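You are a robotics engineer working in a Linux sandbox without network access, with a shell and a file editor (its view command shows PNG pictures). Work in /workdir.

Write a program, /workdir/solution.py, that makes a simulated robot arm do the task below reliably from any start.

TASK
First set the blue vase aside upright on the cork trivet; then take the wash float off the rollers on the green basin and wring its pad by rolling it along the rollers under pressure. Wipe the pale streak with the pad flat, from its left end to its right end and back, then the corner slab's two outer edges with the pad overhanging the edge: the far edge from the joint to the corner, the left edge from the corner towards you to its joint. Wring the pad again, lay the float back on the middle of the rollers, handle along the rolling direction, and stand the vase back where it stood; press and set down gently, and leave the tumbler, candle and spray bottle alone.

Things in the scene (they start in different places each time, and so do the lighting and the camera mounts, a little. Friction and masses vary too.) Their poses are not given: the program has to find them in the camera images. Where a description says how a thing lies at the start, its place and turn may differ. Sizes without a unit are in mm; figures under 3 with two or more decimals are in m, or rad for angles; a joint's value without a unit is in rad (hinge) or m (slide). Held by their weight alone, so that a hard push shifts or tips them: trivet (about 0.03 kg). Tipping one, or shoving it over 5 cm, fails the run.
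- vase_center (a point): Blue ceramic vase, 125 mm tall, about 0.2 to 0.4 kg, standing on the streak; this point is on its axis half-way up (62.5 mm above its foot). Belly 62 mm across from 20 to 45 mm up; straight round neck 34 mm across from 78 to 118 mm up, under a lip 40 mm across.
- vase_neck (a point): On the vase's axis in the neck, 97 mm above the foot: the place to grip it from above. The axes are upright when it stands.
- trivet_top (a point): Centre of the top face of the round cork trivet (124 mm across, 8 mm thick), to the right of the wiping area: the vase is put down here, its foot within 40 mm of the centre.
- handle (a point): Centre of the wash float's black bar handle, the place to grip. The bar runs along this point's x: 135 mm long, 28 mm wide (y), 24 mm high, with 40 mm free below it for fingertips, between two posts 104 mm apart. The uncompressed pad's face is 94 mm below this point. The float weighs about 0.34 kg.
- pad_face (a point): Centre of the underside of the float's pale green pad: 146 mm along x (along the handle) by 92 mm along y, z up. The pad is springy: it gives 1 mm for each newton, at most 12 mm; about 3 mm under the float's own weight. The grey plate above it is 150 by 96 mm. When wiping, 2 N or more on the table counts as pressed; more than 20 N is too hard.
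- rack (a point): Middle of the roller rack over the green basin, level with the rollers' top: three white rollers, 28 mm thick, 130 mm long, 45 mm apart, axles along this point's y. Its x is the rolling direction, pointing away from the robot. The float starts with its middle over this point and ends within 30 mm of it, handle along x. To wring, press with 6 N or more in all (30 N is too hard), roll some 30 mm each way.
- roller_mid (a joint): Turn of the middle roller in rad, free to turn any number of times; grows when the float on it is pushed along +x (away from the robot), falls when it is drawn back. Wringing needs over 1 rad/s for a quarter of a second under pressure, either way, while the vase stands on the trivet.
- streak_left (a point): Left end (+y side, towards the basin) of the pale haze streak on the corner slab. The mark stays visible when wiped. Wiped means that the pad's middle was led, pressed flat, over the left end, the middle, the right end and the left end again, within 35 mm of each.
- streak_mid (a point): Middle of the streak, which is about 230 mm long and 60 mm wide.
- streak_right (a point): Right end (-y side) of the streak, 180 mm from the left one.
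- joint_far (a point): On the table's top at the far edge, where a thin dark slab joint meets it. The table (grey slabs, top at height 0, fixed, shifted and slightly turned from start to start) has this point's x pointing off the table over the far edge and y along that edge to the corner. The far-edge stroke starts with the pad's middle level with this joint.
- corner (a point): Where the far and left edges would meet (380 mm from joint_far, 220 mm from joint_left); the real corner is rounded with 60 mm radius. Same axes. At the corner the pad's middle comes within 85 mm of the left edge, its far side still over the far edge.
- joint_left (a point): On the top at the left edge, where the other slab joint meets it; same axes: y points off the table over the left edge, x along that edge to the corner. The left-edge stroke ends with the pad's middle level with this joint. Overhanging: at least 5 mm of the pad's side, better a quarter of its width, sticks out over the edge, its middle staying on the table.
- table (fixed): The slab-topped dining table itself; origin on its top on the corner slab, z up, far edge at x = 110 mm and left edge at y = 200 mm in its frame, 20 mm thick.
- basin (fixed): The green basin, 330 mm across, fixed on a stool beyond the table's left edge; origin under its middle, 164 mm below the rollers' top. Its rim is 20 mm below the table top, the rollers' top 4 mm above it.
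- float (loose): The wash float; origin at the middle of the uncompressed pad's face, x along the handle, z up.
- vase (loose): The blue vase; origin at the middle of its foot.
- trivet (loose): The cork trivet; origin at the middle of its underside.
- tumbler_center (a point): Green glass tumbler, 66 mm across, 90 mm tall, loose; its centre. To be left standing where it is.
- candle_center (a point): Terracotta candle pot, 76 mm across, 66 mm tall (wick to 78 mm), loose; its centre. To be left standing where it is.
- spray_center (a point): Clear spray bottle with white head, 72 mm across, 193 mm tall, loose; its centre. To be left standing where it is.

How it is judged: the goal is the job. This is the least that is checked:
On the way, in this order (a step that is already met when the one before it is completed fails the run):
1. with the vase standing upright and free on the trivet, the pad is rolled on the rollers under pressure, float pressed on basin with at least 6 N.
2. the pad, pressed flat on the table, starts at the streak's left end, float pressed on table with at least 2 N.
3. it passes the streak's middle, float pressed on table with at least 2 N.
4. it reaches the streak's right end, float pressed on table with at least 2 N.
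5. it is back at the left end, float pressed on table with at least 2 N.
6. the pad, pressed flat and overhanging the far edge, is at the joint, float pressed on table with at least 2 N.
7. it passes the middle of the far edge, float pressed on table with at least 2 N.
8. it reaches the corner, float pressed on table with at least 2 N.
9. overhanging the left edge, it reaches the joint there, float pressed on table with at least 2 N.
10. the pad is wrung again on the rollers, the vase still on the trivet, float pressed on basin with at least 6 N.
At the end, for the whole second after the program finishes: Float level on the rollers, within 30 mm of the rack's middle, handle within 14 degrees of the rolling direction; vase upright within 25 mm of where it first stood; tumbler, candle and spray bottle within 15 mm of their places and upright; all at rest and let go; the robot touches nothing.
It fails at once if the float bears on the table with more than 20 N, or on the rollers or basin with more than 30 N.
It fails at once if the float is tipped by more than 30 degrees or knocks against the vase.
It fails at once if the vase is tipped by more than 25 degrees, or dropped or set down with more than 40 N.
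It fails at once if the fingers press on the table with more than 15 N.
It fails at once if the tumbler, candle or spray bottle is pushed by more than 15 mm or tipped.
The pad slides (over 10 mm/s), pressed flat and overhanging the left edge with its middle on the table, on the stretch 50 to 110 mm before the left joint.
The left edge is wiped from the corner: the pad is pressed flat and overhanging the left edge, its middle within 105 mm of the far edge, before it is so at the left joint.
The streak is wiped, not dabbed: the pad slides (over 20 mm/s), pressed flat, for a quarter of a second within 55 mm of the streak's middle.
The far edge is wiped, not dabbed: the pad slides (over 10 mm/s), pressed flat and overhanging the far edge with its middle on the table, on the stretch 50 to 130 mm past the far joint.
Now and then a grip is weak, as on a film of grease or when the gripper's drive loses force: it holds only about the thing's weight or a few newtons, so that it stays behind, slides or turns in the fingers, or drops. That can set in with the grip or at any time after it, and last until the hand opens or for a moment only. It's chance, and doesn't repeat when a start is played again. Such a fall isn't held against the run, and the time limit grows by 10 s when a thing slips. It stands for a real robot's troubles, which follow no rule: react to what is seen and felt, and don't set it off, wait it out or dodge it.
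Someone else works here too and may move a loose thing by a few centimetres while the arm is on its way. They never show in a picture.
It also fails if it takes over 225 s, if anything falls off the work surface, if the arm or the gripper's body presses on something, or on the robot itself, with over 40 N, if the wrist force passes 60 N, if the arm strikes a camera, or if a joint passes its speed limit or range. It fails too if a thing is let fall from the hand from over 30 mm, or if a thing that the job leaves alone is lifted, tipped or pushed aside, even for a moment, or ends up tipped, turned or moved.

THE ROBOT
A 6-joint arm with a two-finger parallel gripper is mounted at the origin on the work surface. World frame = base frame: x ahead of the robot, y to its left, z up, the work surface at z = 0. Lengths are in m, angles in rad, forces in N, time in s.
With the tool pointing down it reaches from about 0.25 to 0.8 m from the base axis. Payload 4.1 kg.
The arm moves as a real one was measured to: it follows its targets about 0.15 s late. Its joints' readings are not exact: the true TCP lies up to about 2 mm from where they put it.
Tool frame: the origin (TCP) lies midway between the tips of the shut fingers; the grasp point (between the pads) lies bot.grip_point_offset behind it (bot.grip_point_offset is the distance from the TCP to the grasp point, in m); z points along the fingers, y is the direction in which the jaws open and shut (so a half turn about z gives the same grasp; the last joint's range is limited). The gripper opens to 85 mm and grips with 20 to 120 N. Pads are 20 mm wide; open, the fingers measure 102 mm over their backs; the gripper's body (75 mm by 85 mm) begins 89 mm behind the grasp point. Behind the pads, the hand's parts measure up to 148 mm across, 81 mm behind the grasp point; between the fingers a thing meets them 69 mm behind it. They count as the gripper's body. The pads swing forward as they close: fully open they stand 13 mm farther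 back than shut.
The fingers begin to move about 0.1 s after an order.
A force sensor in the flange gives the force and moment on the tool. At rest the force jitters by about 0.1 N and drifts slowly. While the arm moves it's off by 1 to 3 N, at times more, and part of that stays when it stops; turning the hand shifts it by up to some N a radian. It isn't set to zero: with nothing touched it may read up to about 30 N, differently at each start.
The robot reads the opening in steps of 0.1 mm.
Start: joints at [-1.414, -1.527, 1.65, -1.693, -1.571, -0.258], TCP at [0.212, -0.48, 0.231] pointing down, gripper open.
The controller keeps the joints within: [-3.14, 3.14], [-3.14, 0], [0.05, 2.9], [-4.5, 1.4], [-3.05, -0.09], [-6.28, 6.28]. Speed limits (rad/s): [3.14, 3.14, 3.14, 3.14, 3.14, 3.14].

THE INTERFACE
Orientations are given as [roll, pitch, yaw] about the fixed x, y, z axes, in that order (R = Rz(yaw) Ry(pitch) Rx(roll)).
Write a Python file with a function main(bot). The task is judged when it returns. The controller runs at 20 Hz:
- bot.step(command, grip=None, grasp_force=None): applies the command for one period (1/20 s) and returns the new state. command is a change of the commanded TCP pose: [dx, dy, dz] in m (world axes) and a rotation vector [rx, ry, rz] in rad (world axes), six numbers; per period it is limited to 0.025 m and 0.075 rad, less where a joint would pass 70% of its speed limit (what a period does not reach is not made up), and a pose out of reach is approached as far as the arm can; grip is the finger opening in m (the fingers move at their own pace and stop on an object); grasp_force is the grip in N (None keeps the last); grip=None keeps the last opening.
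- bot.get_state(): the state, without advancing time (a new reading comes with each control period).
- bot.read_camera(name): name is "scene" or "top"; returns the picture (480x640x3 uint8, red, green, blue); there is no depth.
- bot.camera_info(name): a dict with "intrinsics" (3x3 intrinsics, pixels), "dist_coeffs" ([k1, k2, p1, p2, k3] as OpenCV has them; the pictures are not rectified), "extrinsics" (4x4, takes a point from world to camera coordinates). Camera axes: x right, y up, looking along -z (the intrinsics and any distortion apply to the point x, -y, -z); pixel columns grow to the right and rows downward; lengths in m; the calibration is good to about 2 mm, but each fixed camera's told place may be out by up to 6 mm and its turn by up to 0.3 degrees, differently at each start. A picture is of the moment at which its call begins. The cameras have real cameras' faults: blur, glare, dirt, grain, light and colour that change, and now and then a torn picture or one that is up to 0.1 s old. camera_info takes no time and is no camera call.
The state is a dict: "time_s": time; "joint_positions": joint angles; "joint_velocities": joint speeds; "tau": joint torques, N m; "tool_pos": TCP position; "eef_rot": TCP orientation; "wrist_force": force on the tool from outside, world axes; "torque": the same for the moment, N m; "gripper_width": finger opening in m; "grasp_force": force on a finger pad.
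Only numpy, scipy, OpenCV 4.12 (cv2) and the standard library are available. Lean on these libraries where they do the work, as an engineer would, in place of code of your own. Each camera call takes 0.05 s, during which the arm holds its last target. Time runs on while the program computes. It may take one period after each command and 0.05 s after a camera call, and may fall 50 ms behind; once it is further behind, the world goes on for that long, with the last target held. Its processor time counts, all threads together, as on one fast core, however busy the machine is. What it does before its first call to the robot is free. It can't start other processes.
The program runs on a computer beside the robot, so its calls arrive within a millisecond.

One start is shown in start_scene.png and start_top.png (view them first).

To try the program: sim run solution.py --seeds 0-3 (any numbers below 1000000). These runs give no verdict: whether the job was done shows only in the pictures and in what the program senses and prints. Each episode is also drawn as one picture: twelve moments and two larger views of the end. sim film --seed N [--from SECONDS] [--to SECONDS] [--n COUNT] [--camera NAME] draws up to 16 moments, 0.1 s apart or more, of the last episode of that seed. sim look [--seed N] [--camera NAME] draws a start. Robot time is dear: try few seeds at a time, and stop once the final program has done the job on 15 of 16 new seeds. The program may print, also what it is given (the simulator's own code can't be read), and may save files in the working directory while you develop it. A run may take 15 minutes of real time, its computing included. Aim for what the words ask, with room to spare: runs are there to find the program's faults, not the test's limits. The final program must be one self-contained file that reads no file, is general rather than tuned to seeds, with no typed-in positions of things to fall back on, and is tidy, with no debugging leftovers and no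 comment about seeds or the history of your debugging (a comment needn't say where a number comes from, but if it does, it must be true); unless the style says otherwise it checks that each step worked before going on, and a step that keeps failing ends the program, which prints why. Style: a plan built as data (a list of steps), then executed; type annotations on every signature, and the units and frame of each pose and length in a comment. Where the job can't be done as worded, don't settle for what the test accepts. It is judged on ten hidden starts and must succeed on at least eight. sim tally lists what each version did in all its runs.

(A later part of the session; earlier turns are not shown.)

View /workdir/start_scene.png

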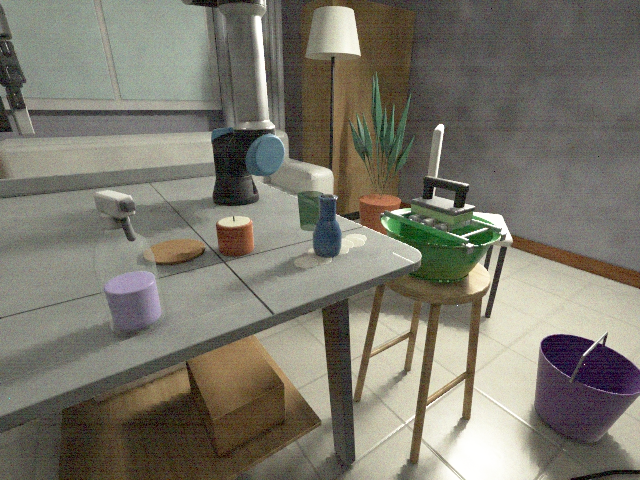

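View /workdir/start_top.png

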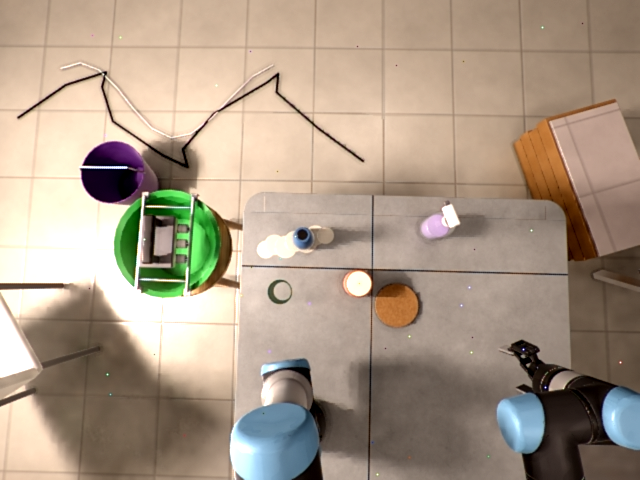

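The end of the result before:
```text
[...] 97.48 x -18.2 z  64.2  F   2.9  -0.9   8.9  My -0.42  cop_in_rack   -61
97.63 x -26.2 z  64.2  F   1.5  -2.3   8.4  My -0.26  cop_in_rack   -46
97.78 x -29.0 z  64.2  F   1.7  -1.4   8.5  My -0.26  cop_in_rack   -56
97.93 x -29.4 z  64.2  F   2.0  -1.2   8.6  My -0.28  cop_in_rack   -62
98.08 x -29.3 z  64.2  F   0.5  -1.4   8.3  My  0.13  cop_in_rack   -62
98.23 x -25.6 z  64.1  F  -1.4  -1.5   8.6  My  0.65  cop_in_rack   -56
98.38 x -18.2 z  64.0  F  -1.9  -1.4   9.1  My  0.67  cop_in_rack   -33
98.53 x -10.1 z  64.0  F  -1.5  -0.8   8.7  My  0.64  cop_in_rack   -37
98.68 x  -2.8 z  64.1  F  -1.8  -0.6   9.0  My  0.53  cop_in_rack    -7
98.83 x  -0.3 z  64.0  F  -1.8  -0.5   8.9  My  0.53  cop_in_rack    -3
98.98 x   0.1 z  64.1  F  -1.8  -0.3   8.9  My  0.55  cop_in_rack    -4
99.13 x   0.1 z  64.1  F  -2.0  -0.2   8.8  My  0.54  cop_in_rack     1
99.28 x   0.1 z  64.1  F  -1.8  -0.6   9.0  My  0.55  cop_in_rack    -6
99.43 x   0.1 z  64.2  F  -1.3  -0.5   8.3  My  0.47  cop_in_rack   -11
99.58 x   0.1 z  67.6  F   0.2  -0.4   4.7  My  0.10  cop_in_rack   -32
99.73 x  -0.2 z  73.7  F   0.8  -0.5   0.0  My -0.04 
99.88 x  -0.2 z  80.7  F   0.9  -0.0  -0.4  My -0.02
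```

```bash
cd /workdir; PYTHONPATH=dev python3 - <<'E'
from ed import R
R('''        ramp = int(np.clip''','''        if times[-1] < 0.002:
            return False
        ramp = int(np.clip''')
R("ramp // 2 + 7)","ramp // 2 + 6)")
R("WRING_FORCE, WIPE_FORCE = 9.0, 7.0","WRING_FORCE, WIPE_FORCE = 9.5, 7.0")
E
for s in 5 6 7 16 17 18 19 20 21; do sim look --seed $s --camera top; done | tee /tmp/l.txt | head -3
python3 - <<'E'
import cv2,re,numpy as np
fs=re.findall(r'/\S+png',open('/tmp/l.txt').read());I=[cv2.imread(f) for f in fs];print(I[0].shape)
I=[cv2.putText(i[130:370,80:520].copy(),str(s),(5,20),0,.7,(0,0,255),2) for i,s in zip(I,(5,6,7,16,17,18,19,20,21))]
cv2.imwrite('/tmp/a.png',np.vstack([np.hstack(I[k:k+3]) for k in(0,3,6)]))
E
```

View /tmp/a.png

```text
picture: /workdir/pics/look_1.png
picture: /workdir/pics/look_2.png
picture: /workdir/pics/look_3.png
(480, 640, 3)
Traceback (most recent call last):
  File "<stdin>", line 4, in <module>
ValueError: need at least one array to concatenate
```

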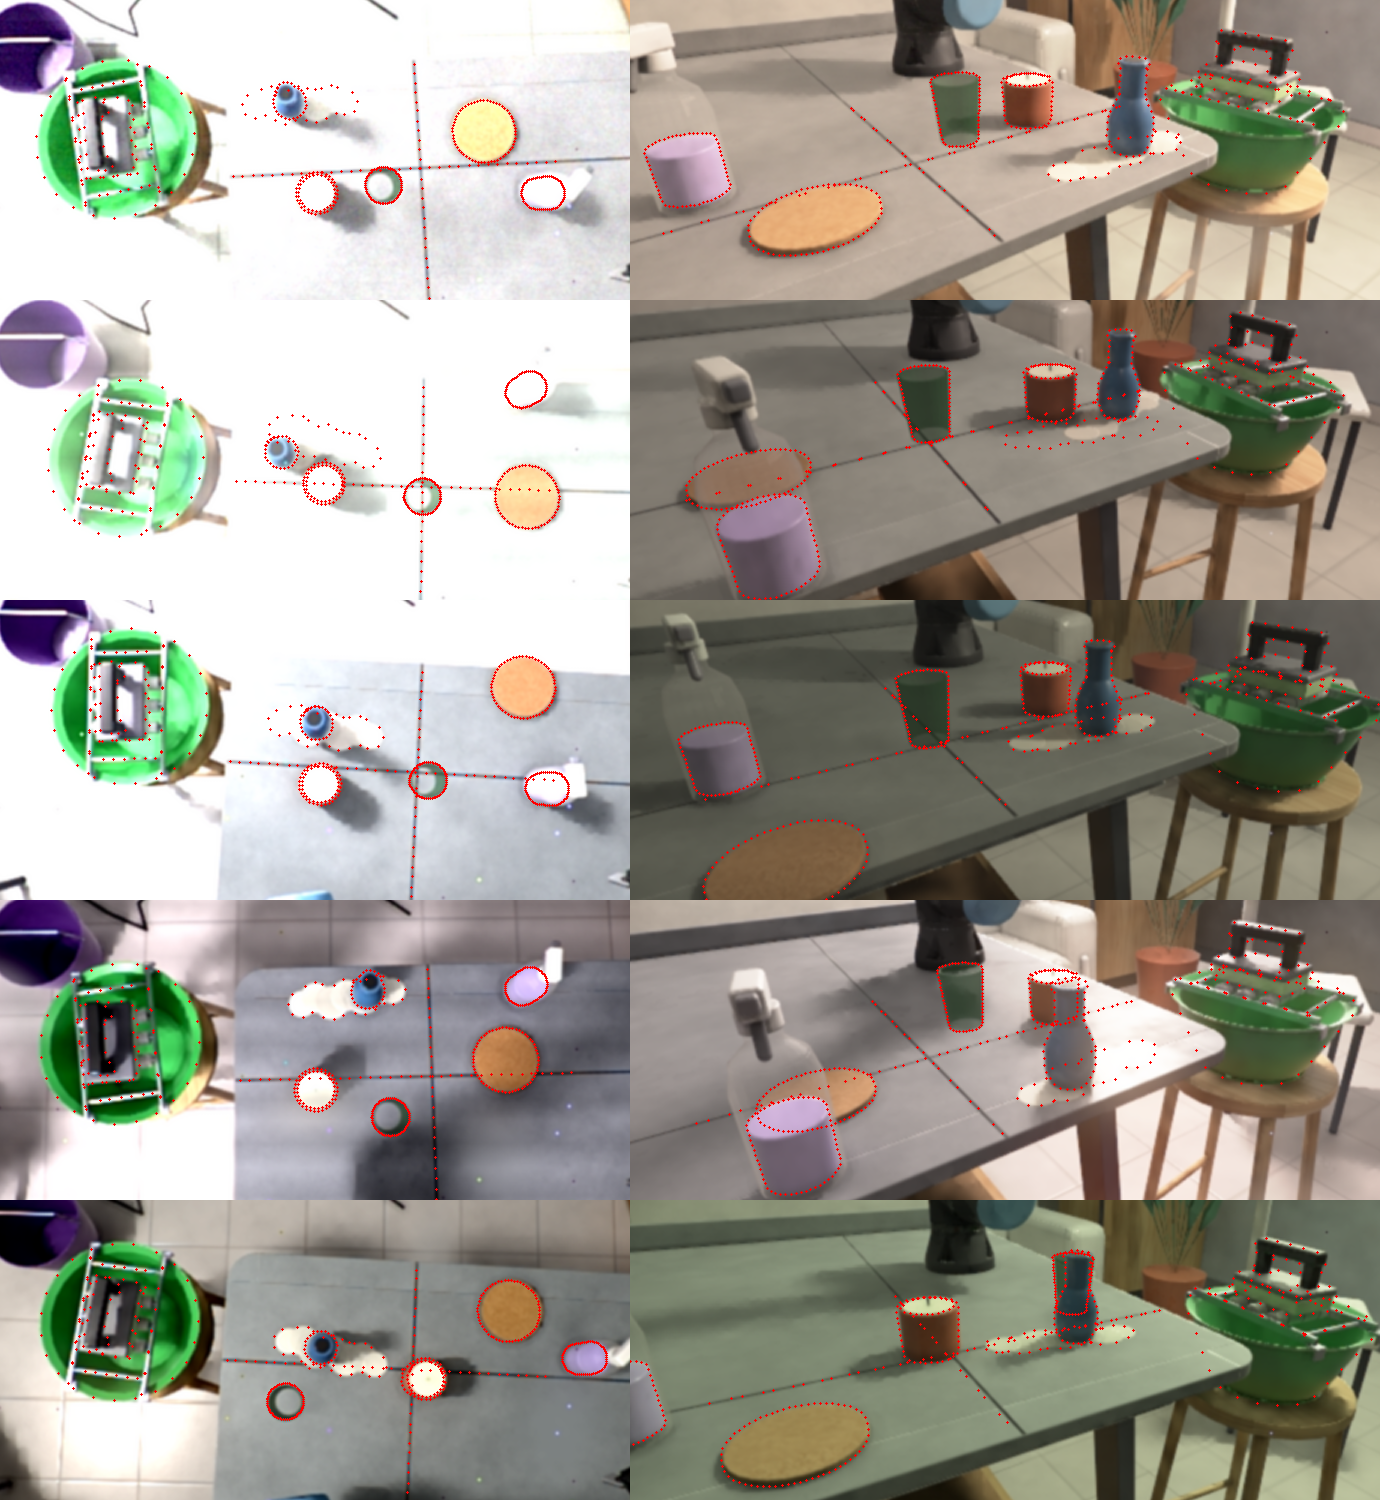

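```bash
cd /workdir; for s in 5 6 7 16 17 18 19 20 21; do sim look --seed $s --camera top; done > /tmp/l.txt
python3 - <<'E'
import cv2,re,numpy as np
fs=re.findall(r'/\S+png',open('/tmp/l.txt').read());I=[cv2.imread(f) for f in fs];print(len(I))
I=[cv2.putText(i[130:370,80:520].copy(),str(s),(5,20),0,.7,(0,0,255),2) for i,s in zip(I,(5,6,7,16,17,18,19,20,21))]
cv2.imwrite('/tmp/a.png',np.vstack([np.hstack(I[k:k+3]) for k in(0,3,6)]))
E
```

View /tmp/a.png

```text
9
```

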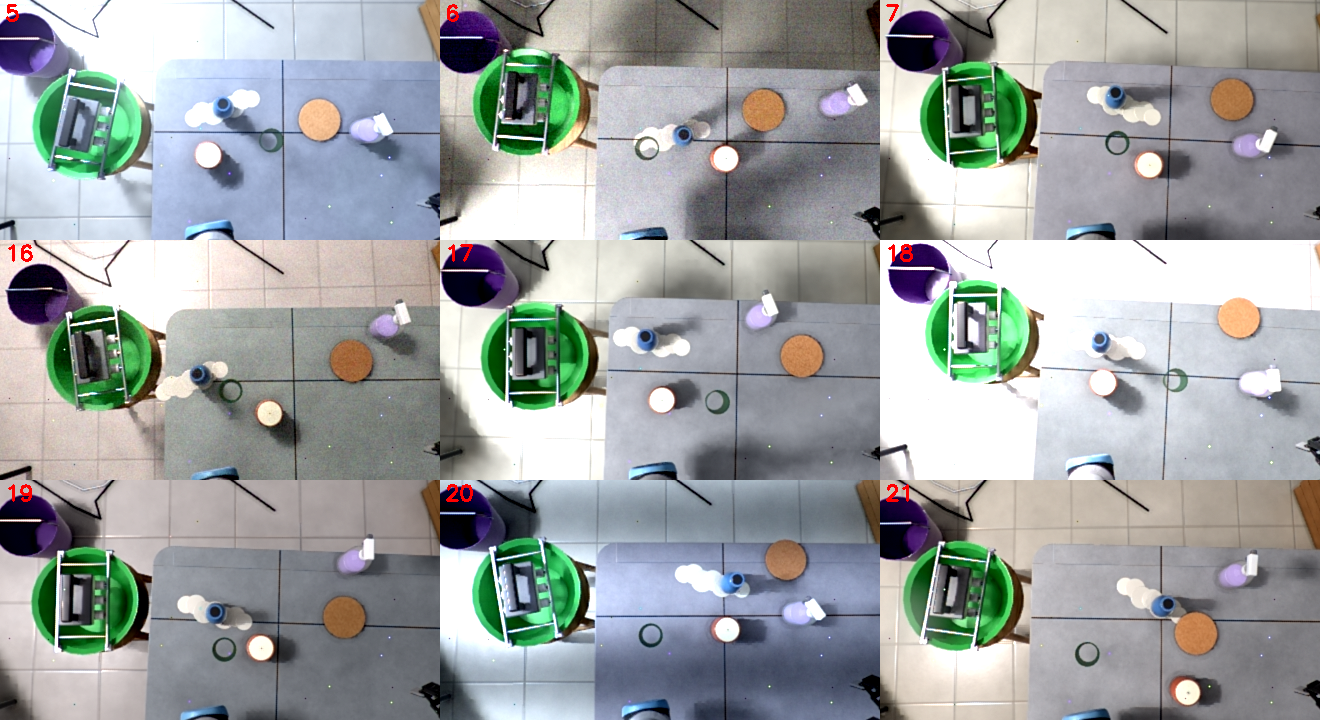

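```bash
cd /workdir; sim run dev/wrap.py --seeds 11,16,19,21
```

```text
seed 11: ran (130.28 s, 6.28 s of it while the program computed)
  peaks (forces smoothed over 0.04 s; joint_speed as a share of its limit): {'wrist_N': 6.94, 'joint_speed': 0.4}
  printed:
       0.0 s  survey the scene
       7.0 s  set the vase on the trivet
      30.8 s  the vase stands 9 mm from its place
      30.8 s  find the streak
      30.8 s  wring the pad
      52.4 s  pressed with 9.7 N at the start, 10.2 N at the end
      52.4 s  wipe the streak
      52.4 s  the path keeps within 29 mm of the streak
      66.4 s  pressed with 7.7 N at the start, 6.8 N at the end
      66.4 s  wipe the far and left edges
      66.4 s  the path keeps within 0 mm of the edges
      84.7 s  pressed with 7.2 N at the start, 7.6 N at the end
      84.7 s  wring the pad again
      96.5 s  pressed with 9.2 N at the start, 10.3 N at the end
      96.5 s  lay the float on the rollers
     105.3 s  the float stands 0 mm from its place
     105.3 s  stand the vase where it stood
     128.3 s  the vase stands 8 mm from its place
     128.3 s  done
    /workdir/data/r_1799224569143.pk moved {'trivet': 0.0, 'tumbler': 0.0, 'candle': 0.7, 'spray': 0.6, 'vase': 8.5, 'float': 6.3}
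seed 16: ran (130.21 s, 5.96 s of it while the program computed)
  peaks (forces smoothed over 0.04 s; joint_speed as a share of its limit): {'wrist_N': 6.91, 'joint_speed': 0.37}; upsets: ['trivet was moved 20 mm at 19.4 s']
  printed:
       0.0 s  survey the scene
       6.9 s  set the vase on the trivet
      21.3 s  the trivet has been moved by 20 mm
      32.0 s  the vase stands 5 mm from its place
      32.0 s  find the streak
      32.0 s  wring the pad
      53.4 s  pressed with 10.3 N at the start, 9.2 N at the end
      53.4 s  wipe the streak
      53.4 s  the path keeps within 21 mm of the streak
      67.2 s  pressed with 7.3 N at the start, 6.6 N at the end
      67.2 s  wipe the far and left edges
      67.2 s  the path keeps within 0 mm of the edges
      85.5 s  pressed with 8.0 N at the start, 8.0 N at the end
      85.5 s  wring the pad again
      96.2 s  pressed with 9.0 N at the start, 10.6 N at the end
      96.2 s  lay the float on the rollers
     105.0 s  the float stands 2 mm from its place
     105.0 s  stand the vase where it stood
     128.2 s  the vase stands 3 mm from its place
     128.2 s  done
    /workdir/data/r_1799224569013.pk moved {'trivet': 19.9, 'tumbler': 0.0, 'candle': 0.0, 'spray': 0.0, 'vase': 2.6, 'float': 8.9}
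seed 19: ran (145.96 s, 6.61 s of it while the program computed)
  peaks (forces smoothed over 0.04 s; joint_speed as a share of its limit): {'wrist_N': 6.8, 'joint_speed': 0.38}
  printed:
       0.0 s  survey the scene
       7.1 s  set the vase on the trivet
      30.0 s  the vase stands 8 mm from its place
      30.0 s  find the streak
      30.0 s  wring the pad
      41.0 s  try 1 failed: the float has slipped
      69.4 s  pressed with 9.8 N at the start, 10.6 N at the end
      69.4 s  wipe the streak
      69.4 s  the path keeps within 23 mm of the streak
      84.2 s  pressed with 8.0 N at the start, 7.0 N at the end
      84.2 s  wipe the far and left edges
      84.2 s  the path keeps within 0 mm of the edges
     101.6 s  pressed with 7.7 N at the start, 7.1 N at the end
     101.6 s  wring the pad again
     113.3 s  pressed with 9.7 N at the start, 9.6 N at the end
     113.3 s  lay the float on the rollers
     122.1 s  the float stands 3 mm from its place
     122.1 s  stand the vase where it stood
     143.9 s  the vase stands 6 mm from its place
     143.9 s  done
    /workdir/data/r_1799224588081.pk moved {'trivet': 0.0, 'tumbler': 0.0, 'candle': 0.0, 'spray': 0.5, 'vase': 6.4, 'float': 11.4}
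seed 21: ran (124.68 s, 5.93 s of it while the program computed)
  peaks (forces smoothed over 0.04 s; joint_speed as a share of its limit): {'wrist_N': 6.75, 'joint_speed': 0.39}
  printed:
       0.0 s  survey the scene
       6.8 s  set the vase on the trivet
      28.4 s  the vase stands 3 mm from its place
      28.4 s  find the streak
      28.4 s  wring the pad
      50.0 s  pressed with 8.5 N at the start, 8.9 N at the end
      50.0 s  wipe the streak
      50.0 s  the path keeps within 26 mm of the streak
      65.1 s  pressed with 8.1 N at the start, 6.5 N at the end
      65.1 s  wipe the far and left edges
      65.1 s  the trivet has been moved by 9 mm
      65.1 s  the vase has been moved by 9 mm
      65.1 s  the path keeps within 0 mm of the edges
      82.0 s  pressed with 7.7 N at the start, 8.2 N at the end
      82.0 s  wring the pad again
      93.7 s  pressed with 10.5 N at the start, 8.4 N at the end
      93.7 s  lay the float on the rollers
     102.5 s  the float stands 4 mm from its place
     102.5 s  stand the vase where it stood
     122.7 s  the vase stands 1 mm from its place
     122.7 s  done
    /workdir/data/r_1799224555066.pk moved {'trivet': 9.5, 'tumbler': 0.7, 'candle': 0.0, 'spray': 0.0, 'vase': 1.4, 'float': 5.1}
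seed 11 drawn, picture: /workdir/pics/film_42_11.png
seed 16 drawn, picture: /workdir/pics/film_42_16.png
seed 19 drawn, picture: /workdir/pics/film_42_19.png
seed 21 drawn, picture: /workdir/pics/film_42_21.png
4 run
```

```bash
cd /workdir; cat > dev/rl.py <<'E'
import sys,glob,pickle,numpy as np,cv2
sys.path.insert(0,'/workdir')
from solution import *
import solution as S
fs=sorted(glob.glob('/workdir/data/r_*'))
def load(a):
    f=[x for x in fs if a in x][0] if len(a)>4 else fs[int(a)]
    D=pickle.load(open(f,'rb'));D['C']={}
    for n in('top','scene'):
        c=Camera(D['info'][n]);c.__dict__.update(D['cams'][n]);D['C'][n]=c
    return D
def V(D,s,told=False): return View(Camera(D['info'][s['cam']]) if told else D['C'][s['cam']],np.log(s['img'].astype(np.float32)+20))
def crop(v,p3,r,items,size=400):
    u,w=v.camera.project(np.asarray(p3,float));k=size/2/r;M=np.array([[k,0,size/2-k*u],[0,k,size/2-k*w]])
    im=cv2.warpAffine(np.clip(np.exp(v.image)-20 if v.image.max()>1 else v.image*500,0,255).astype(np.uint8),M,(size,size),flags=cv2.INTER_CUBIC)
    for m,q,c in items:
        for a in v.camera.project(to_world(q,v.outline(m,q,120).points)): cv2.circle(im,tuple((M@[*a,1]).round().astype(int).tolist()),1,c,-1)
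    return im[...,::-1]
E
cat > /tmp/v.py <<'E'
import sys;sys.path.insert(0,'/workdir/dev')
from rl import *
np.set_printoptions(precision=1,suppress=True)
cols=[]
for a in ('4279666','4569143','4569013','4588081','4555066'):
    D=load(a);sh=D['shots'];k,h=sh[2],sh[3]
    print(a,[( (c.place-c.told_place)*1e3, Rotation.from_matrix(c.turn@c.told_turn.T).as_rotvec()*1e3) for c in D['C'].values()])
    i1=crop(V(D,k),k['tcp'][:3]+[0,0,.1],50,[(KNUCKLES,k['tcp'],(255,0,0))],380)
    i2=crop(V(D,h).change_since(V(D,sh[1])),h['tcp'][:3]+[0,0,.06],50,[(SHUT_HAND,h['tcp'],(255,0,0))],380)
    c=[s for s in sh if s['by']=='check_grip'];s=c[0];off=(.097-.0188)*Z
    i3=crop(V(D,s),s['tcp'][:3]-off[:3]+[0,0,.07],50,[(MODELS['vase'],s['tcp']-off,(255,0,0))],380)
    s=[s for s in c if s['held']=='float'][0];off=(.091-.0188)*Z
    i4=crop(V(D,s),s['tcp'][:3]-off[:3]+[0,0,.05],40,[(MODELS['float'],s['tcp']-off,(255,0,0))],380)
    cols.append(np.vstack([i1,i2,i3,i4]))
    ins=[s for s in sh if s['by']=='find_streak'][0];print('  vase-trivet',(ins['poses']['vase']-ins['poses']['trivet'])[:2]*1e3,'home',(D['poses']['vase']-sh[4]['poses']['vase'])[:2]*1e3)
cv2.imwrite('/tmp/a.png',np.hstack(cols))
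E
python3 /tmp/v.py
```

View /tmp/a.png

```text
4279666 [(array([-1.9, -1.6, -3.3]), array([ 1.6, -1. , -0.9])), (array([ 1.3,  1.4, -7. ]), array([ 1.1, -0.2,  0.6]))]
  vase-trivet [1.9 0.7] home [-2.1  0.1]
4569143 [(array([-0.8, -1.5, -0.7]), array([-1.3,  0.9,  0.9])), (array([-0.2,  1.6,  0. ]), array([-1.6, -0.4, -0.1]))]
  vase-trivet [0.8 8.5] home [-7.7 -3.5]
4569013 [(array([-0.3,  0.1, -0.7]), array([-2. ,  2.4,  2. ])), (array([-3.8, -3.4,  3.1]), array([-0.3,  1.7, -2.6]))]
  vase-trivet [-1.9  4.4] home [-1.7 -2. ]
4588081 [(array([-1.9, -5. , -2.4]), array([ 1.4, -2. ,  0.3])), (array([ 1.7, -1.8, -2. ]), array([ 0.1, -0.1,  0.7]))]
  vase-trivet [2.4 7.1] home [-4.5 -4.5]
4555066 [(array([-2.4, -2.6, -3.2]), array([ 1.9, -1.8,  0.9])), (array([ 1.3,  1.7, -4.6]), array([ 0.6, -1.7, -0.5]))]
  vase-trivet [1.4 2.1] home [-1.1 -0.9]
```

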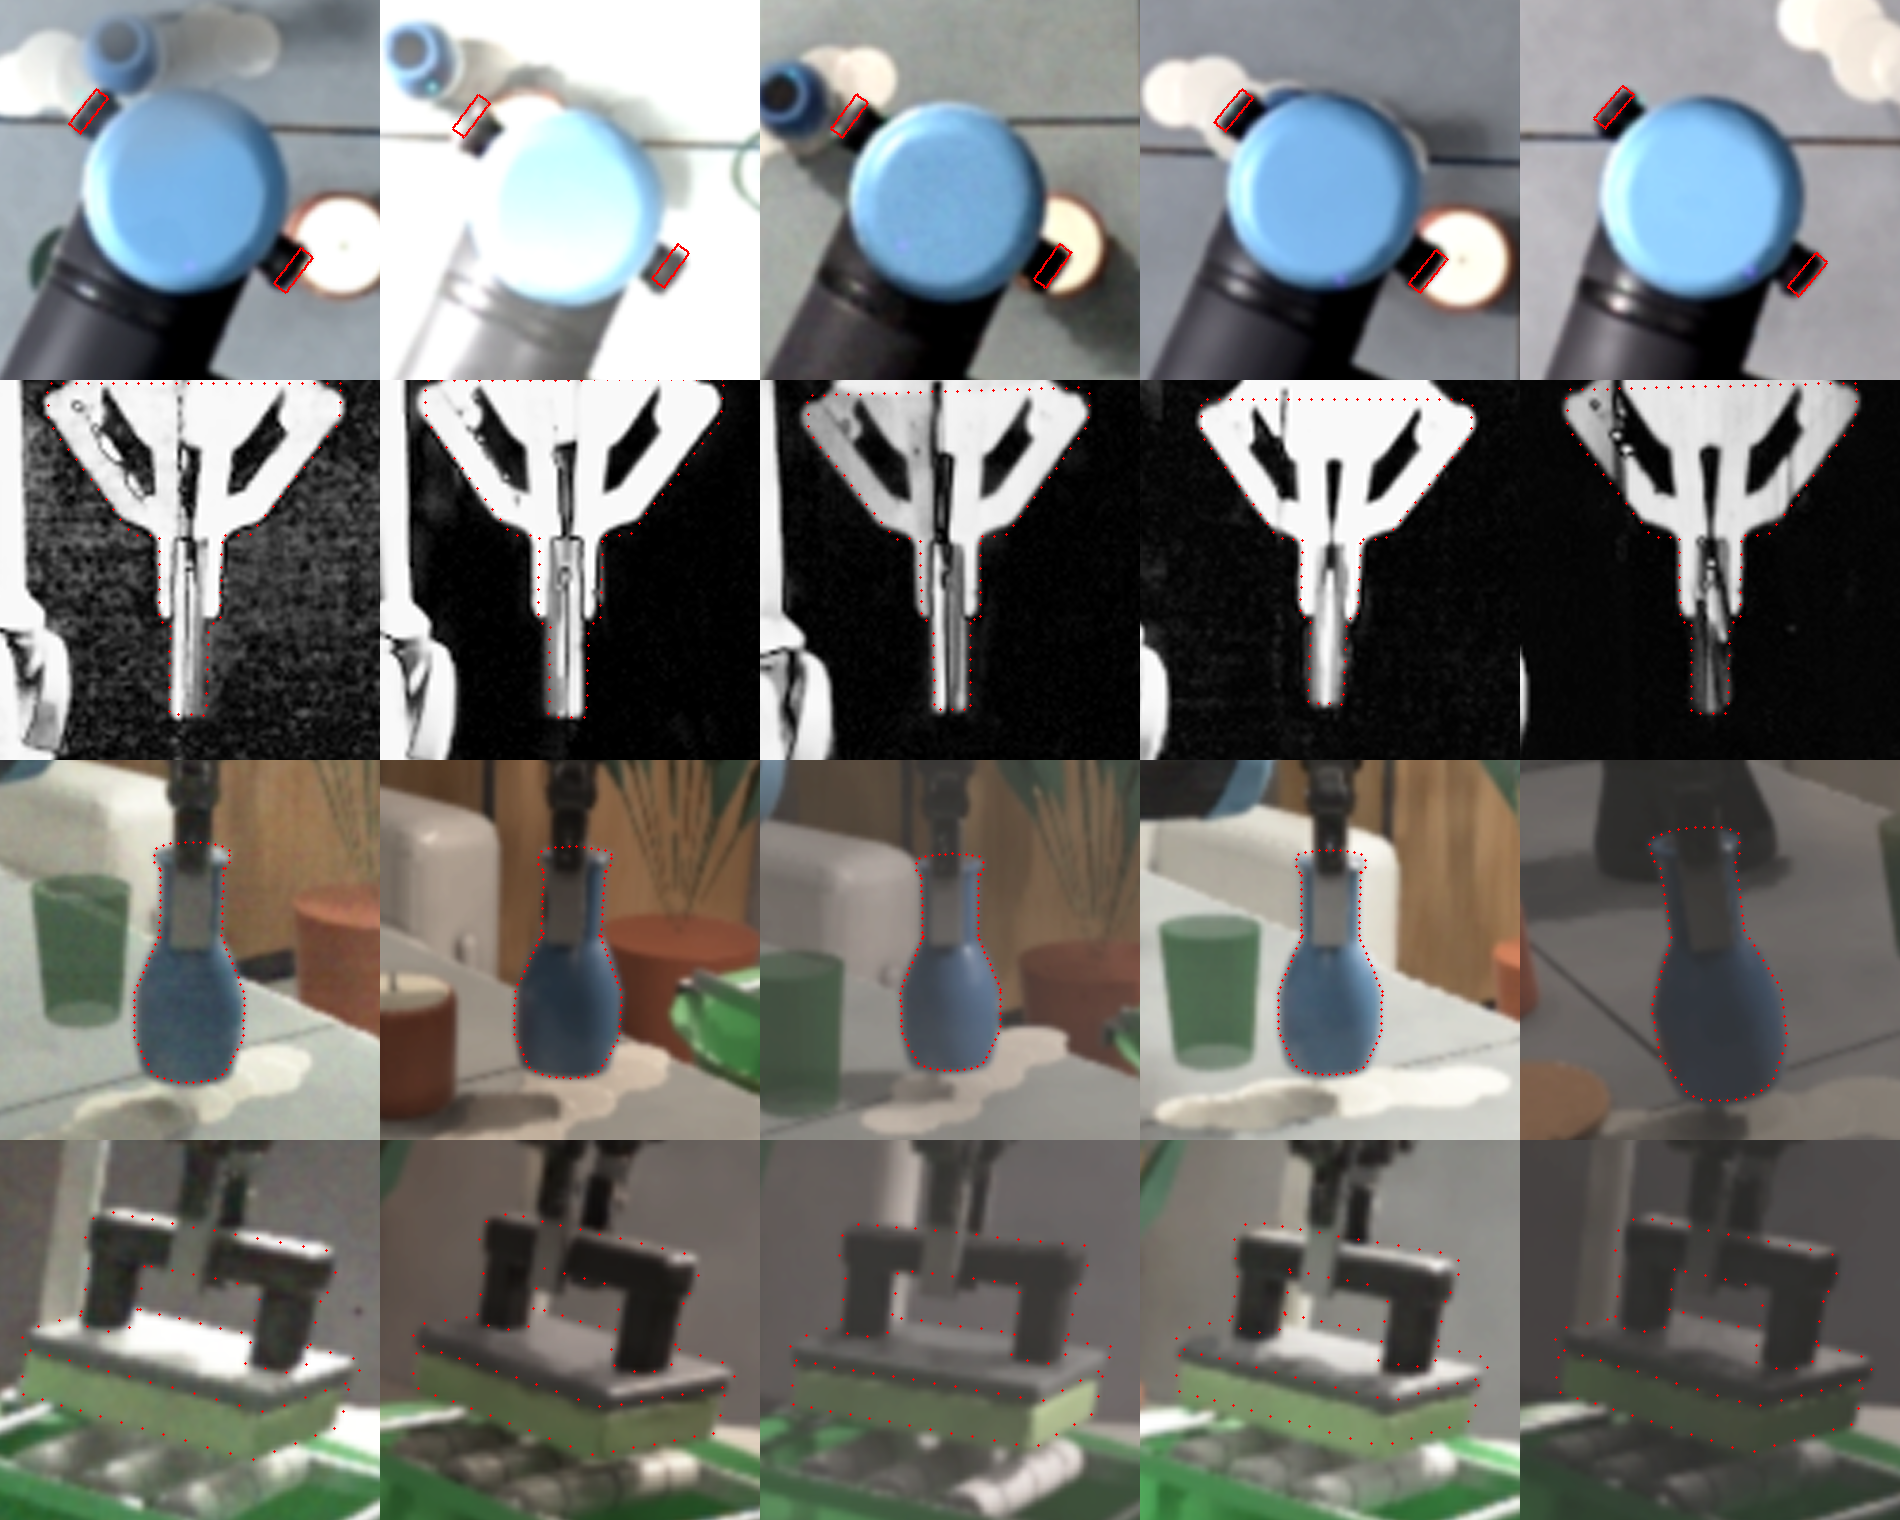

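```bash
cd /workdir; cat > /tmp/v.py <<'E'
import sys;sys.path.insert(0,'/workdir/dev')
from rl import *
np.set_printoptions(precision=1,suppress=True)
cols=[];VS=[];P=[]
for a in ('4279666','4569143','4569013','4588081','4555066'):
    D=load(a);sh=D['shots'];VS.append(V(D,sh[2]));P.append(sh[2]['tcp'])
    c=[s for s in sh if s['by']=='check_grip' and s['held']=='vase'];off=(.097-.0188)*Z
    cols.append(np.vstack([crop(V(D,s),s['tcp'][:3]-off[:3]+[0,0,.07],55,[(MODELS['vase'],s['tcp']-off,(255,0,0))],380) for s in (c[1],c[-2],c[-1])]))
cv2.imwrite('/tmp/a.png',np.hstack(cols))
sh=lattice(span(.012,.0005),span(.012,.0005),[0],[0]).reshape(-1,4)
for L in(.02,.023,.026):
  for o in (.068,.07,.072,.074):
    for w in(.008,.014):
      m=[prism(DARK,L,(.1,w),at=(0,y)) for y in(-(o-w/2),o-w/2)]
      s=[v.scores(m,p+sh) for v,p in zip(VS,P)];print(L,o,w,round(np.mean([x.max() for x in s]),2),[(sh[x.argmax()][:2]*1e3).tolist() for x in s])
E
python3 /tmp/v.py; python3 dev/plot.py 4588081 12 62
```

View /tmp/a.png

View /tmp/p.png

```text
0.02 0.068 0.008 0.74 [[-1.5, -3.0], [-9.5, -4.0], [-3.5, -0.5], [-2.0, -4.500000000000001], [-5.0, -2.0]]
0.02 0.068 0.014 0.8 [[4.500000000000001, 4.0], [-7.0, -1.0], [-3.0, -0.5], [0.5, -0.5], [-2.5, 0.5]]
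0.02 0.07 0.008 0.76 [[-0.5, -2.5], [-8.0, -3.5], [-5.5, -1.5], [-2.5, -2.0], [-5.0, -0.5]]
0.02 0.07 0.014 0.87 [[1.5, 0.0], [-7.0, -0.5], [-3.5, -0.5], [0.5, 0.5], [-1.5, 1.5]]
0.02 0.072 0.008 0.62 [[0.0, -2.0], [-8.5, -3.5], [-6.500000000000001, -2.0], [-3.5, -0.5], [-4.0, 0.0]]
0.02 0.072 0.014 0.84 [[1.5, 0.5], [-7.5, 0.5], [-4.500000000000001, 0.0], [1.0, 0.5], [-1.0, 2.0]]
0.02 0.074 0.008 0.44 [[-1.5, 1.0], [2.5, 9.000000000000002], [3.0, 8.0], [-1.0, 1.5], [-1.0, 1.5]]
0.02 0.074 0.014 0.68 [[2.5, 1.5], [-9.000000000000002, -4.0], [-5.0, -0.5], [0.5, 1.0], [0.0, 2.0]]
0.023 0.068 0.008 0.74 [[-2.0, -2.5], [-9.5, -3.5], [-4.0, -0.5], [-2.0, -4.500000000000001], [-5.0, -1.5]]
0.023 0.068 0.014 0.82 [[1.0, -0.5], [-7.0, -1.0], [-3.5, -0.5], [0.0, 0.0], [-2.5, 0.5]]
0.023 0.07 0.008 0.78 [[-0.5, -2.0], [-8.5, -2.5], [-5.5, -1.5], [-1.5, -2.5], [-4.500000000000001, -0.5]]
0.023 0.07 0.014 0.88 [[1.5, 0.0], [-7.0, -0.5], [-4.500000000000001, -1.0], [0.5, 1.0], [-1.5, 1.5]]
0.023 0.072 0.008 0.63 [[-1.0, -1.0], [-8.5, -3.5], [-7.0, -1.5], [-3.0, -1.0], [-4.500000000000001, 0.5]]
0.023 0.072 0.014 0.85 [[1.5, 0.5], [-6.0, -0.5], [-4.500000000000001, -0.5], [1.0, 0.5], [0.0, 1.5]]
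0.023 0.074 0.008 0.42 [[0.0, -0.5], [2.5, 9.000000000000002], [2.0, 9.000000000000002], [0.5, 0.5], [0.0, 0.5]]
0.023 0.074 0.014 0.69 [[2.0, 2.0], [-9.000000000000002, -4.0], [-5.5, 0.0], [1.0, 0.5], [0.5, 1.5]]
0.026 0.068 0.008 0.72 [[-2.0, -2.5], [-9.000000000000002, -4.0], [-4.0, -0.5], [-2.0, -4.500000000000001], [-5.0, -1.5]]
0.026 0.068 0.014 0.8 [[1.0, -0.5], [-7.0, -1.0], [-4.0, -0.5], [0.0, 0.0], [-2.5, 0.5]]
0.026 0.07 0.008 0.77 [[-0.5, -2.0], [-8.5, -2.5], [-5.5, -1.5], [-2.0, -2.0], [-4.0, -0.5]]
0.026 0.07 0.014 0.86 [[1.0, 0.0], [-7.0, -0.5], [-4.0, -1.0], [1.0, 0.5], [-1.0, 1.0]]
0.026 0.072 0.008 0.61 [[-0.5, -1.0], [-9.000000000000002, -3.0], [-6.500000000000001, -2.0], [-2.5, -1.5], [-3.5, 0.0]]
0.026 0.072 0.014 0.83 [[1.5, 0.5], [-6.0, -0.5], [-4.500000000000001, -1.0], [0.5, 0.0], [0.0, 2.0]]
0.026 0.074 0.008 0.4 [[0.5, -1.0], [-2.0, 10.5], [2.5, 9.000000000000002], [0.5, 0.5], [0.0, 0.5]]
0.026 0.074 0.014 0.69 [[1.5, 2.5], [-9.5, -3.5], [-5.5, -0.5], [-1.0, -1.0], [0.5, 1.5]]
```

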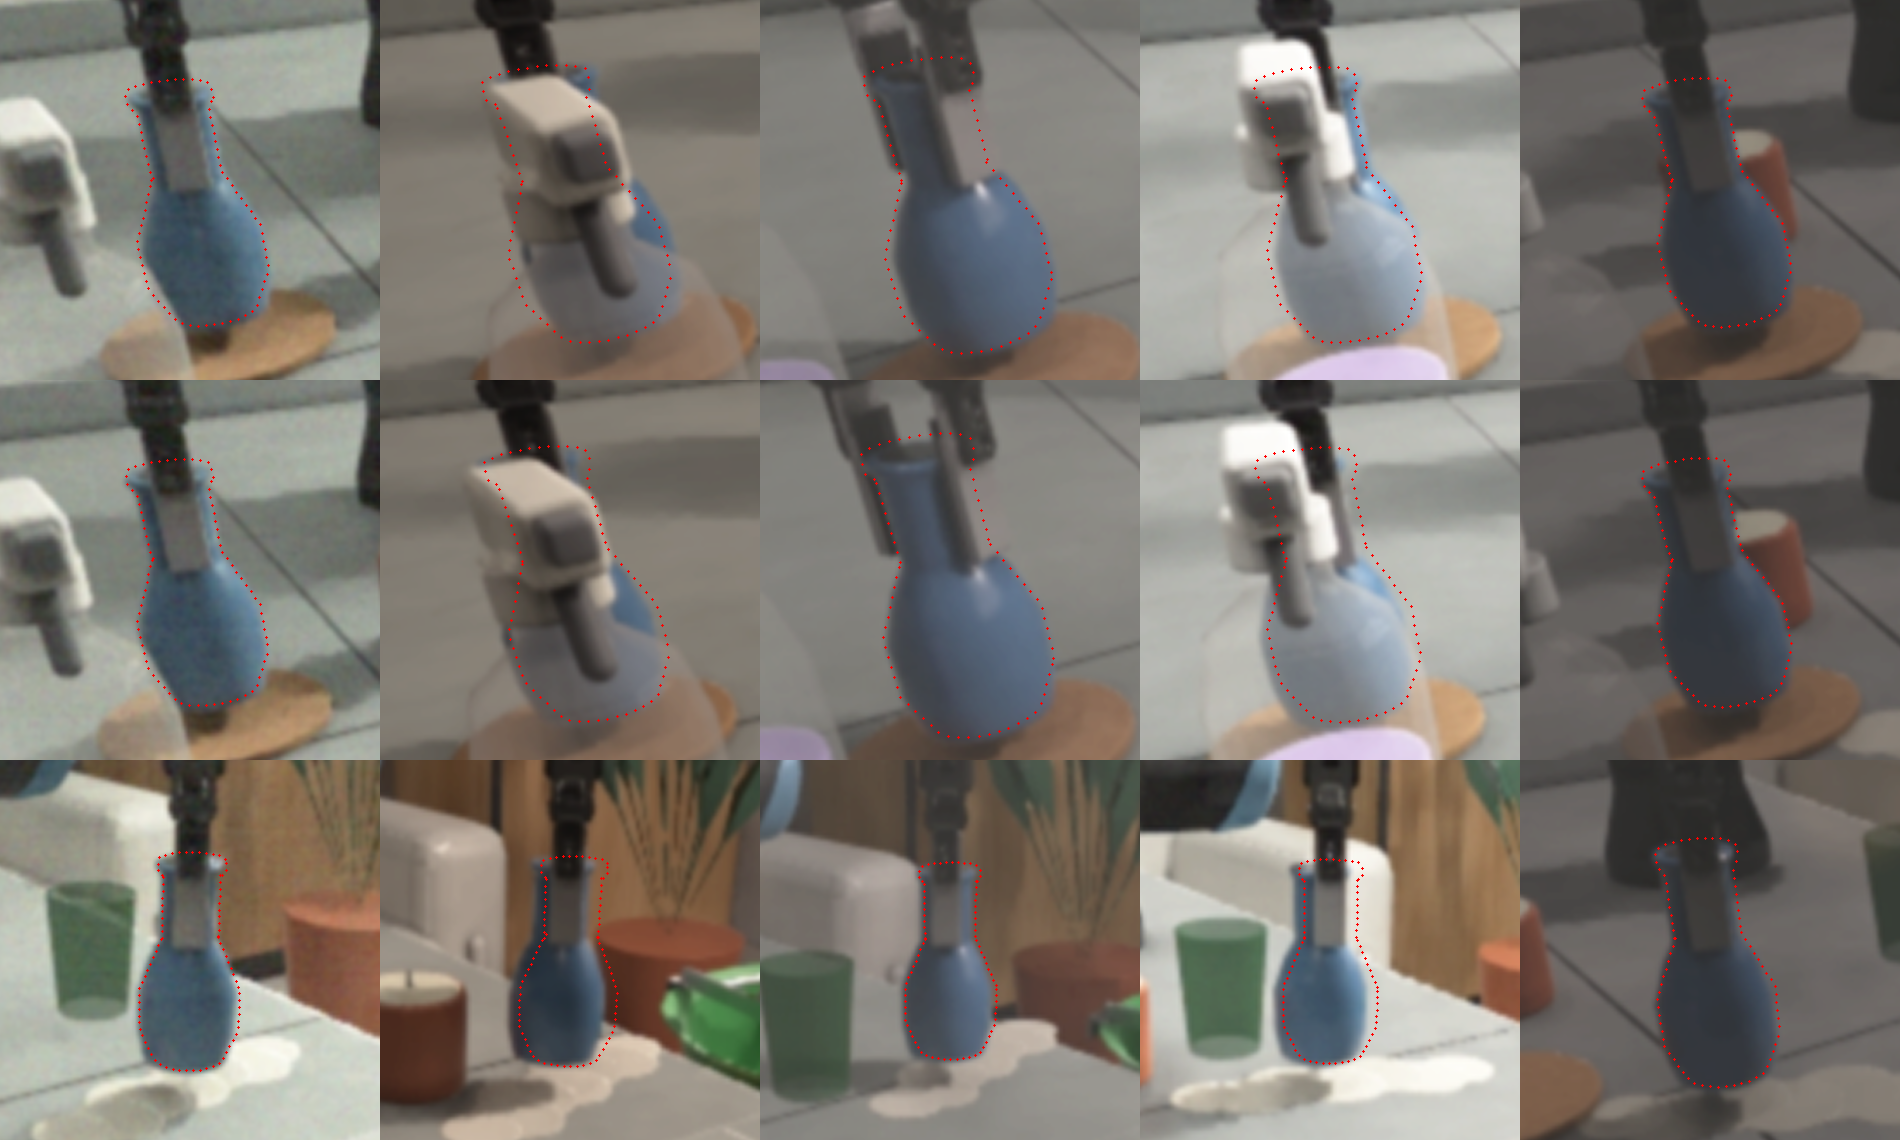

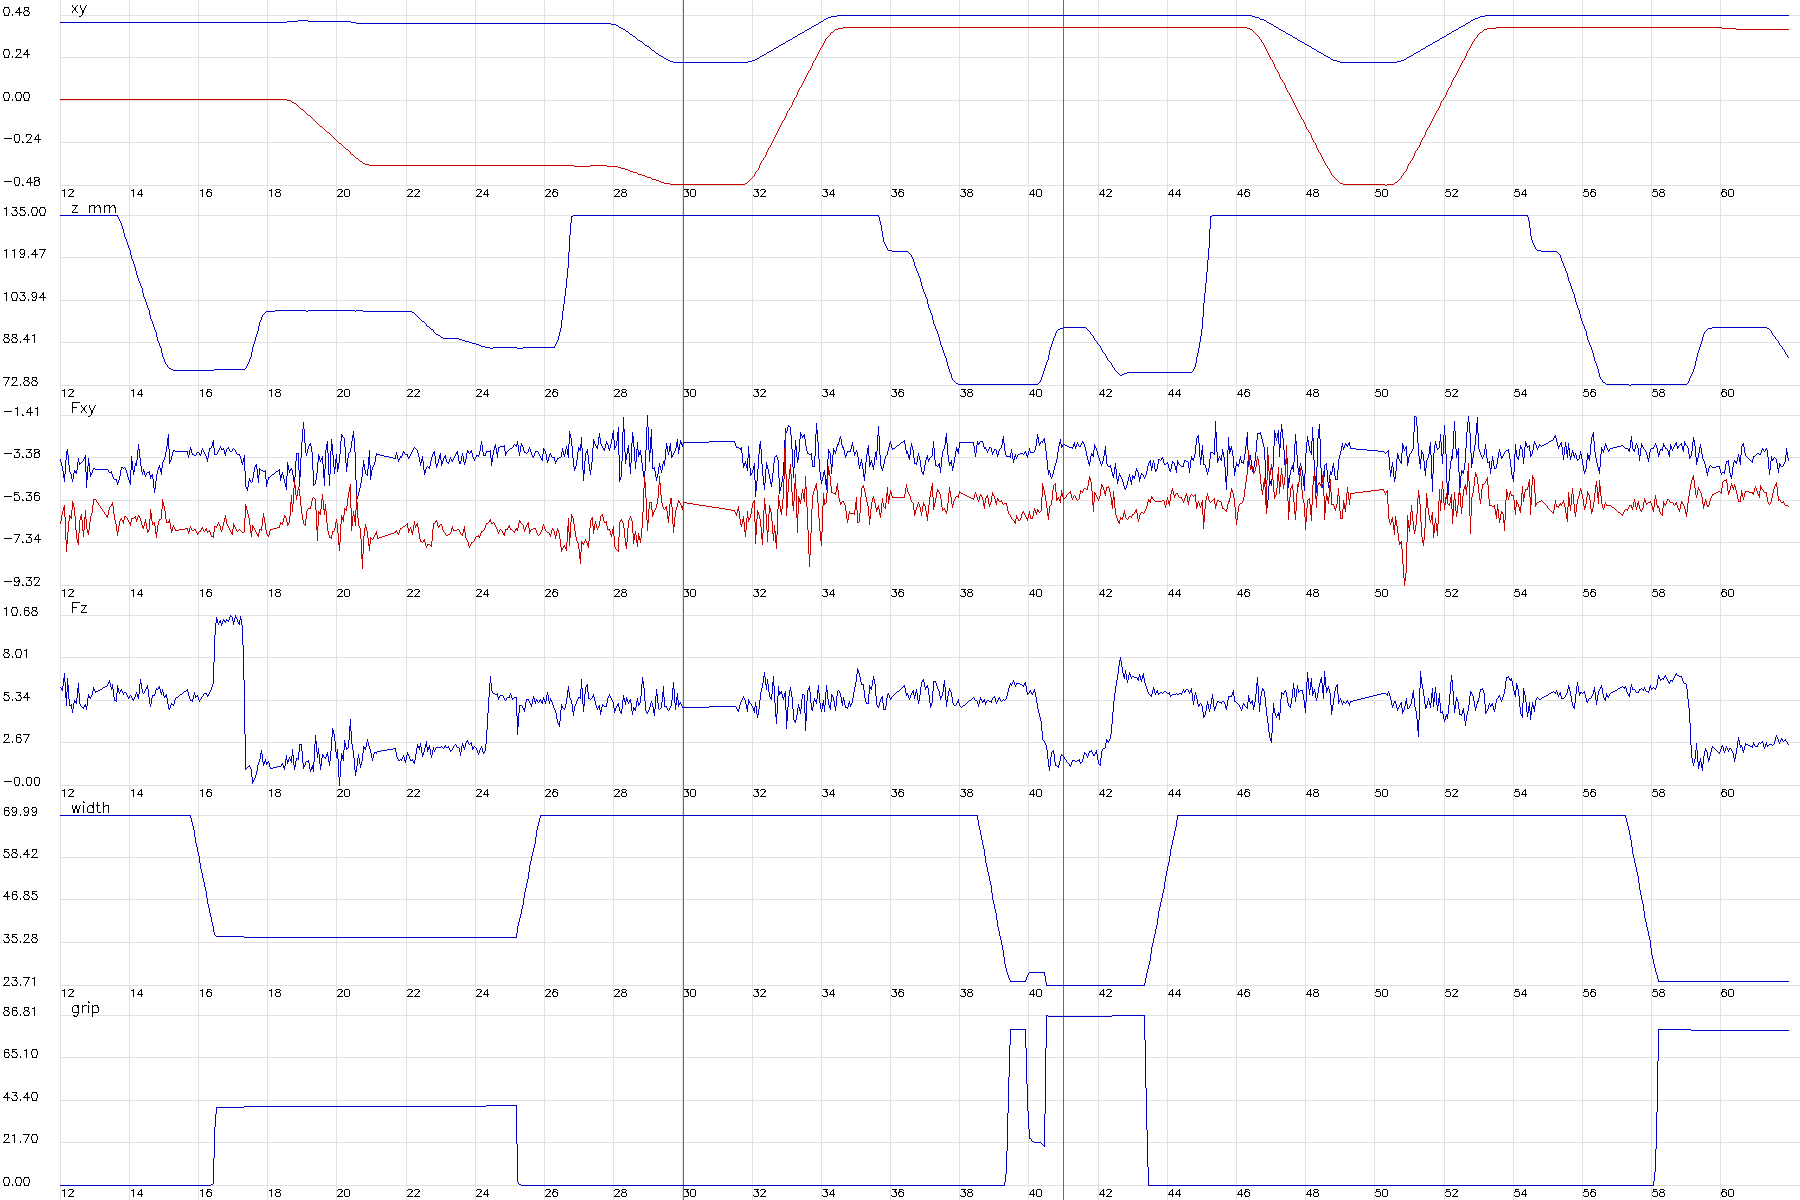

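```bash
cd /workdir; PYTHONPATH=dev python3 - <<'E'
from ed import R
R("KNUCKLES = [prism(DARK, 0.024, (0.100, 0.008), at=(0, y)) for y in (-0.070, 0.070)]","KNUCKLES = [prism(DARK, 0.023, (0.100, 0.015), at=(0, y)) for y in (-0.063, 0.063)]")
E
cat > dev/recal.py <<'E'
from rl import *
from multiprocessing import Pool
np.set_printoptions(precision=1,suppress=True,linewidth=200)
def recal(D):
    sh=D['shots'];C=D['C']
    for c in C.values(): c.correct(np.zeros(6))
    vs=[V(D,sh[0]),V(D,sh[1])];P=find_all(vs,3);lm=shared_landmarks(vs,P);yaw=sh[3]['tcp'][3]
    lm.append(hand_landmark(V(D,sh[2]),KNUCKLES,sh[2]['tcp'],np.array([X,Y])))
    lm.append(hand_landmark(V(D,sh[3]).change_since(vs[1]),SHUT_HAND,sh[3]['tcp'],np.array([[*turned(Y[:3],yaw),0],Z])))
    adjust_cameras(list(C.values()),lm);return vs
def run(a):
    D=load(a);sh=D['shots']
    if not any(s['by']=='inspect' for s in sh): return a,None
    recal(D);out=a+' '
    for k,s in enumerate(sh):
        if s['by']=='inspect' and s['cam']=='top':
            prev=[x for x in sh[:k] if x['held']]
            if not prev: continue
            prev=prev[-1];n=prev['held'];p=prev['tcp'].copy();p[2]=s['poses'][n][2];vs=[V(D,s),V(D,sh[k+1])]
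            out+=f'\n   {n} at {p[:2].round(2).tolist()}'
            for use in([vs[0]],[vs[1]],vs):
                q=refine(use,n,p);out+=f' {(q-p)[:2]*1e3} {np.mean([v.scores(MODELS[n],q) for v in use]):.2f} |'
    return a,out
if __name__=='__main__':
    for a,o in Pool(4).map(run,[f[-10:-3] for f in fs[int(sys.argv[1]):]]): print(o)
E
export OMP_NUM_THREADS=1 OPENBLAS_NUM_THREADS=1; cd dev; python3 recal.py -5
```

```text
4279666 
   vase at [0.37, -0.29] [-4.  5.] 0.72 | [4.  0.5] 0.49 | [0.5 1. ] 0.59 |
   float at [0.53, 0.41] [-1.5 -3. ] 0.60 | [ 0. -2.] 0.54 | [-0.5 -2.5] 0.56 |
   vase at [0.48, 0.02] [-2.5  1. ] 0.43 | [-1.5 -1.5] 0.63 | [-3.  0.] 0.53 |
4555066 
   vase at [0.39, -0.29] [0.5 2.5] 0.77 | [ 7. -1.] 0.53 | [1.5 0.5] 0.64 |
   float at [0.51, 0.41] [2.5 3. ] 0.61 | [2.5 0.5] 0.49 | [1.5 2.5] 0.55 |
   vase at [0.47, -0.19] [ 0. -1.] 0.68 | [ 2.  -2.5] 0.42 | [ 0.  -1.5] 0.55 |
4569013 
   vase at [0.5, -0.37] [1.5 5.5] 0.75 | [5. 3.] 0.51 | [3. 3.] 0.62 |
   float at [0.51, 0.39] [ 4. -2.] 0.64 | [ 5.  -4.5] 0.48 | [ 3.5 -2. ] 0.56 |
   vase at [0.44, 0.07] [ 2.5 -1. ] 0.64 | [ 3.5 -3.5] 0.59 | [ 2. -2.] 0.61 |
4569143 
   vase at [0.38, -0.4] [6.5 9. ] 0.63 | [11.5  6. ] 0.25 | [7. 6.] 0.43 |
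   float at [0.47, 0.41] [6.5 3.5] 0.42 | [ 7. -5.] 0.55 | [ 5.  -0.5] 0.49 |
   vase at [0.47, 0.08] [ -2. -12.] 0.35 | [-0.5 -5. ] 0.65 | [-1.5 -5.5] 0.47 |
4588081 
   vase at [0.43, -0.37] [1.5 7. ] 0.76 | [-2.   1.5] 0.32 | [0.5 1.5] 0.52 |
   float at [0.48, 0.41] [0.5 2. ] 0.72 | [ 2. -4.] 0.56 | [-1.  0.] 0.62 |
   float at [0.48, 0.4] [-1.  -2.5] 0.54 | [ 3.5 -4. ] 0.57 | [ 1.5 -2.5] 0.55 |
   vase at [0.44, 0.0] [-5.  -3.5] 0.65 | [-3. -6.] 0.62 | [-5.  -4.5] 0.63 |
```

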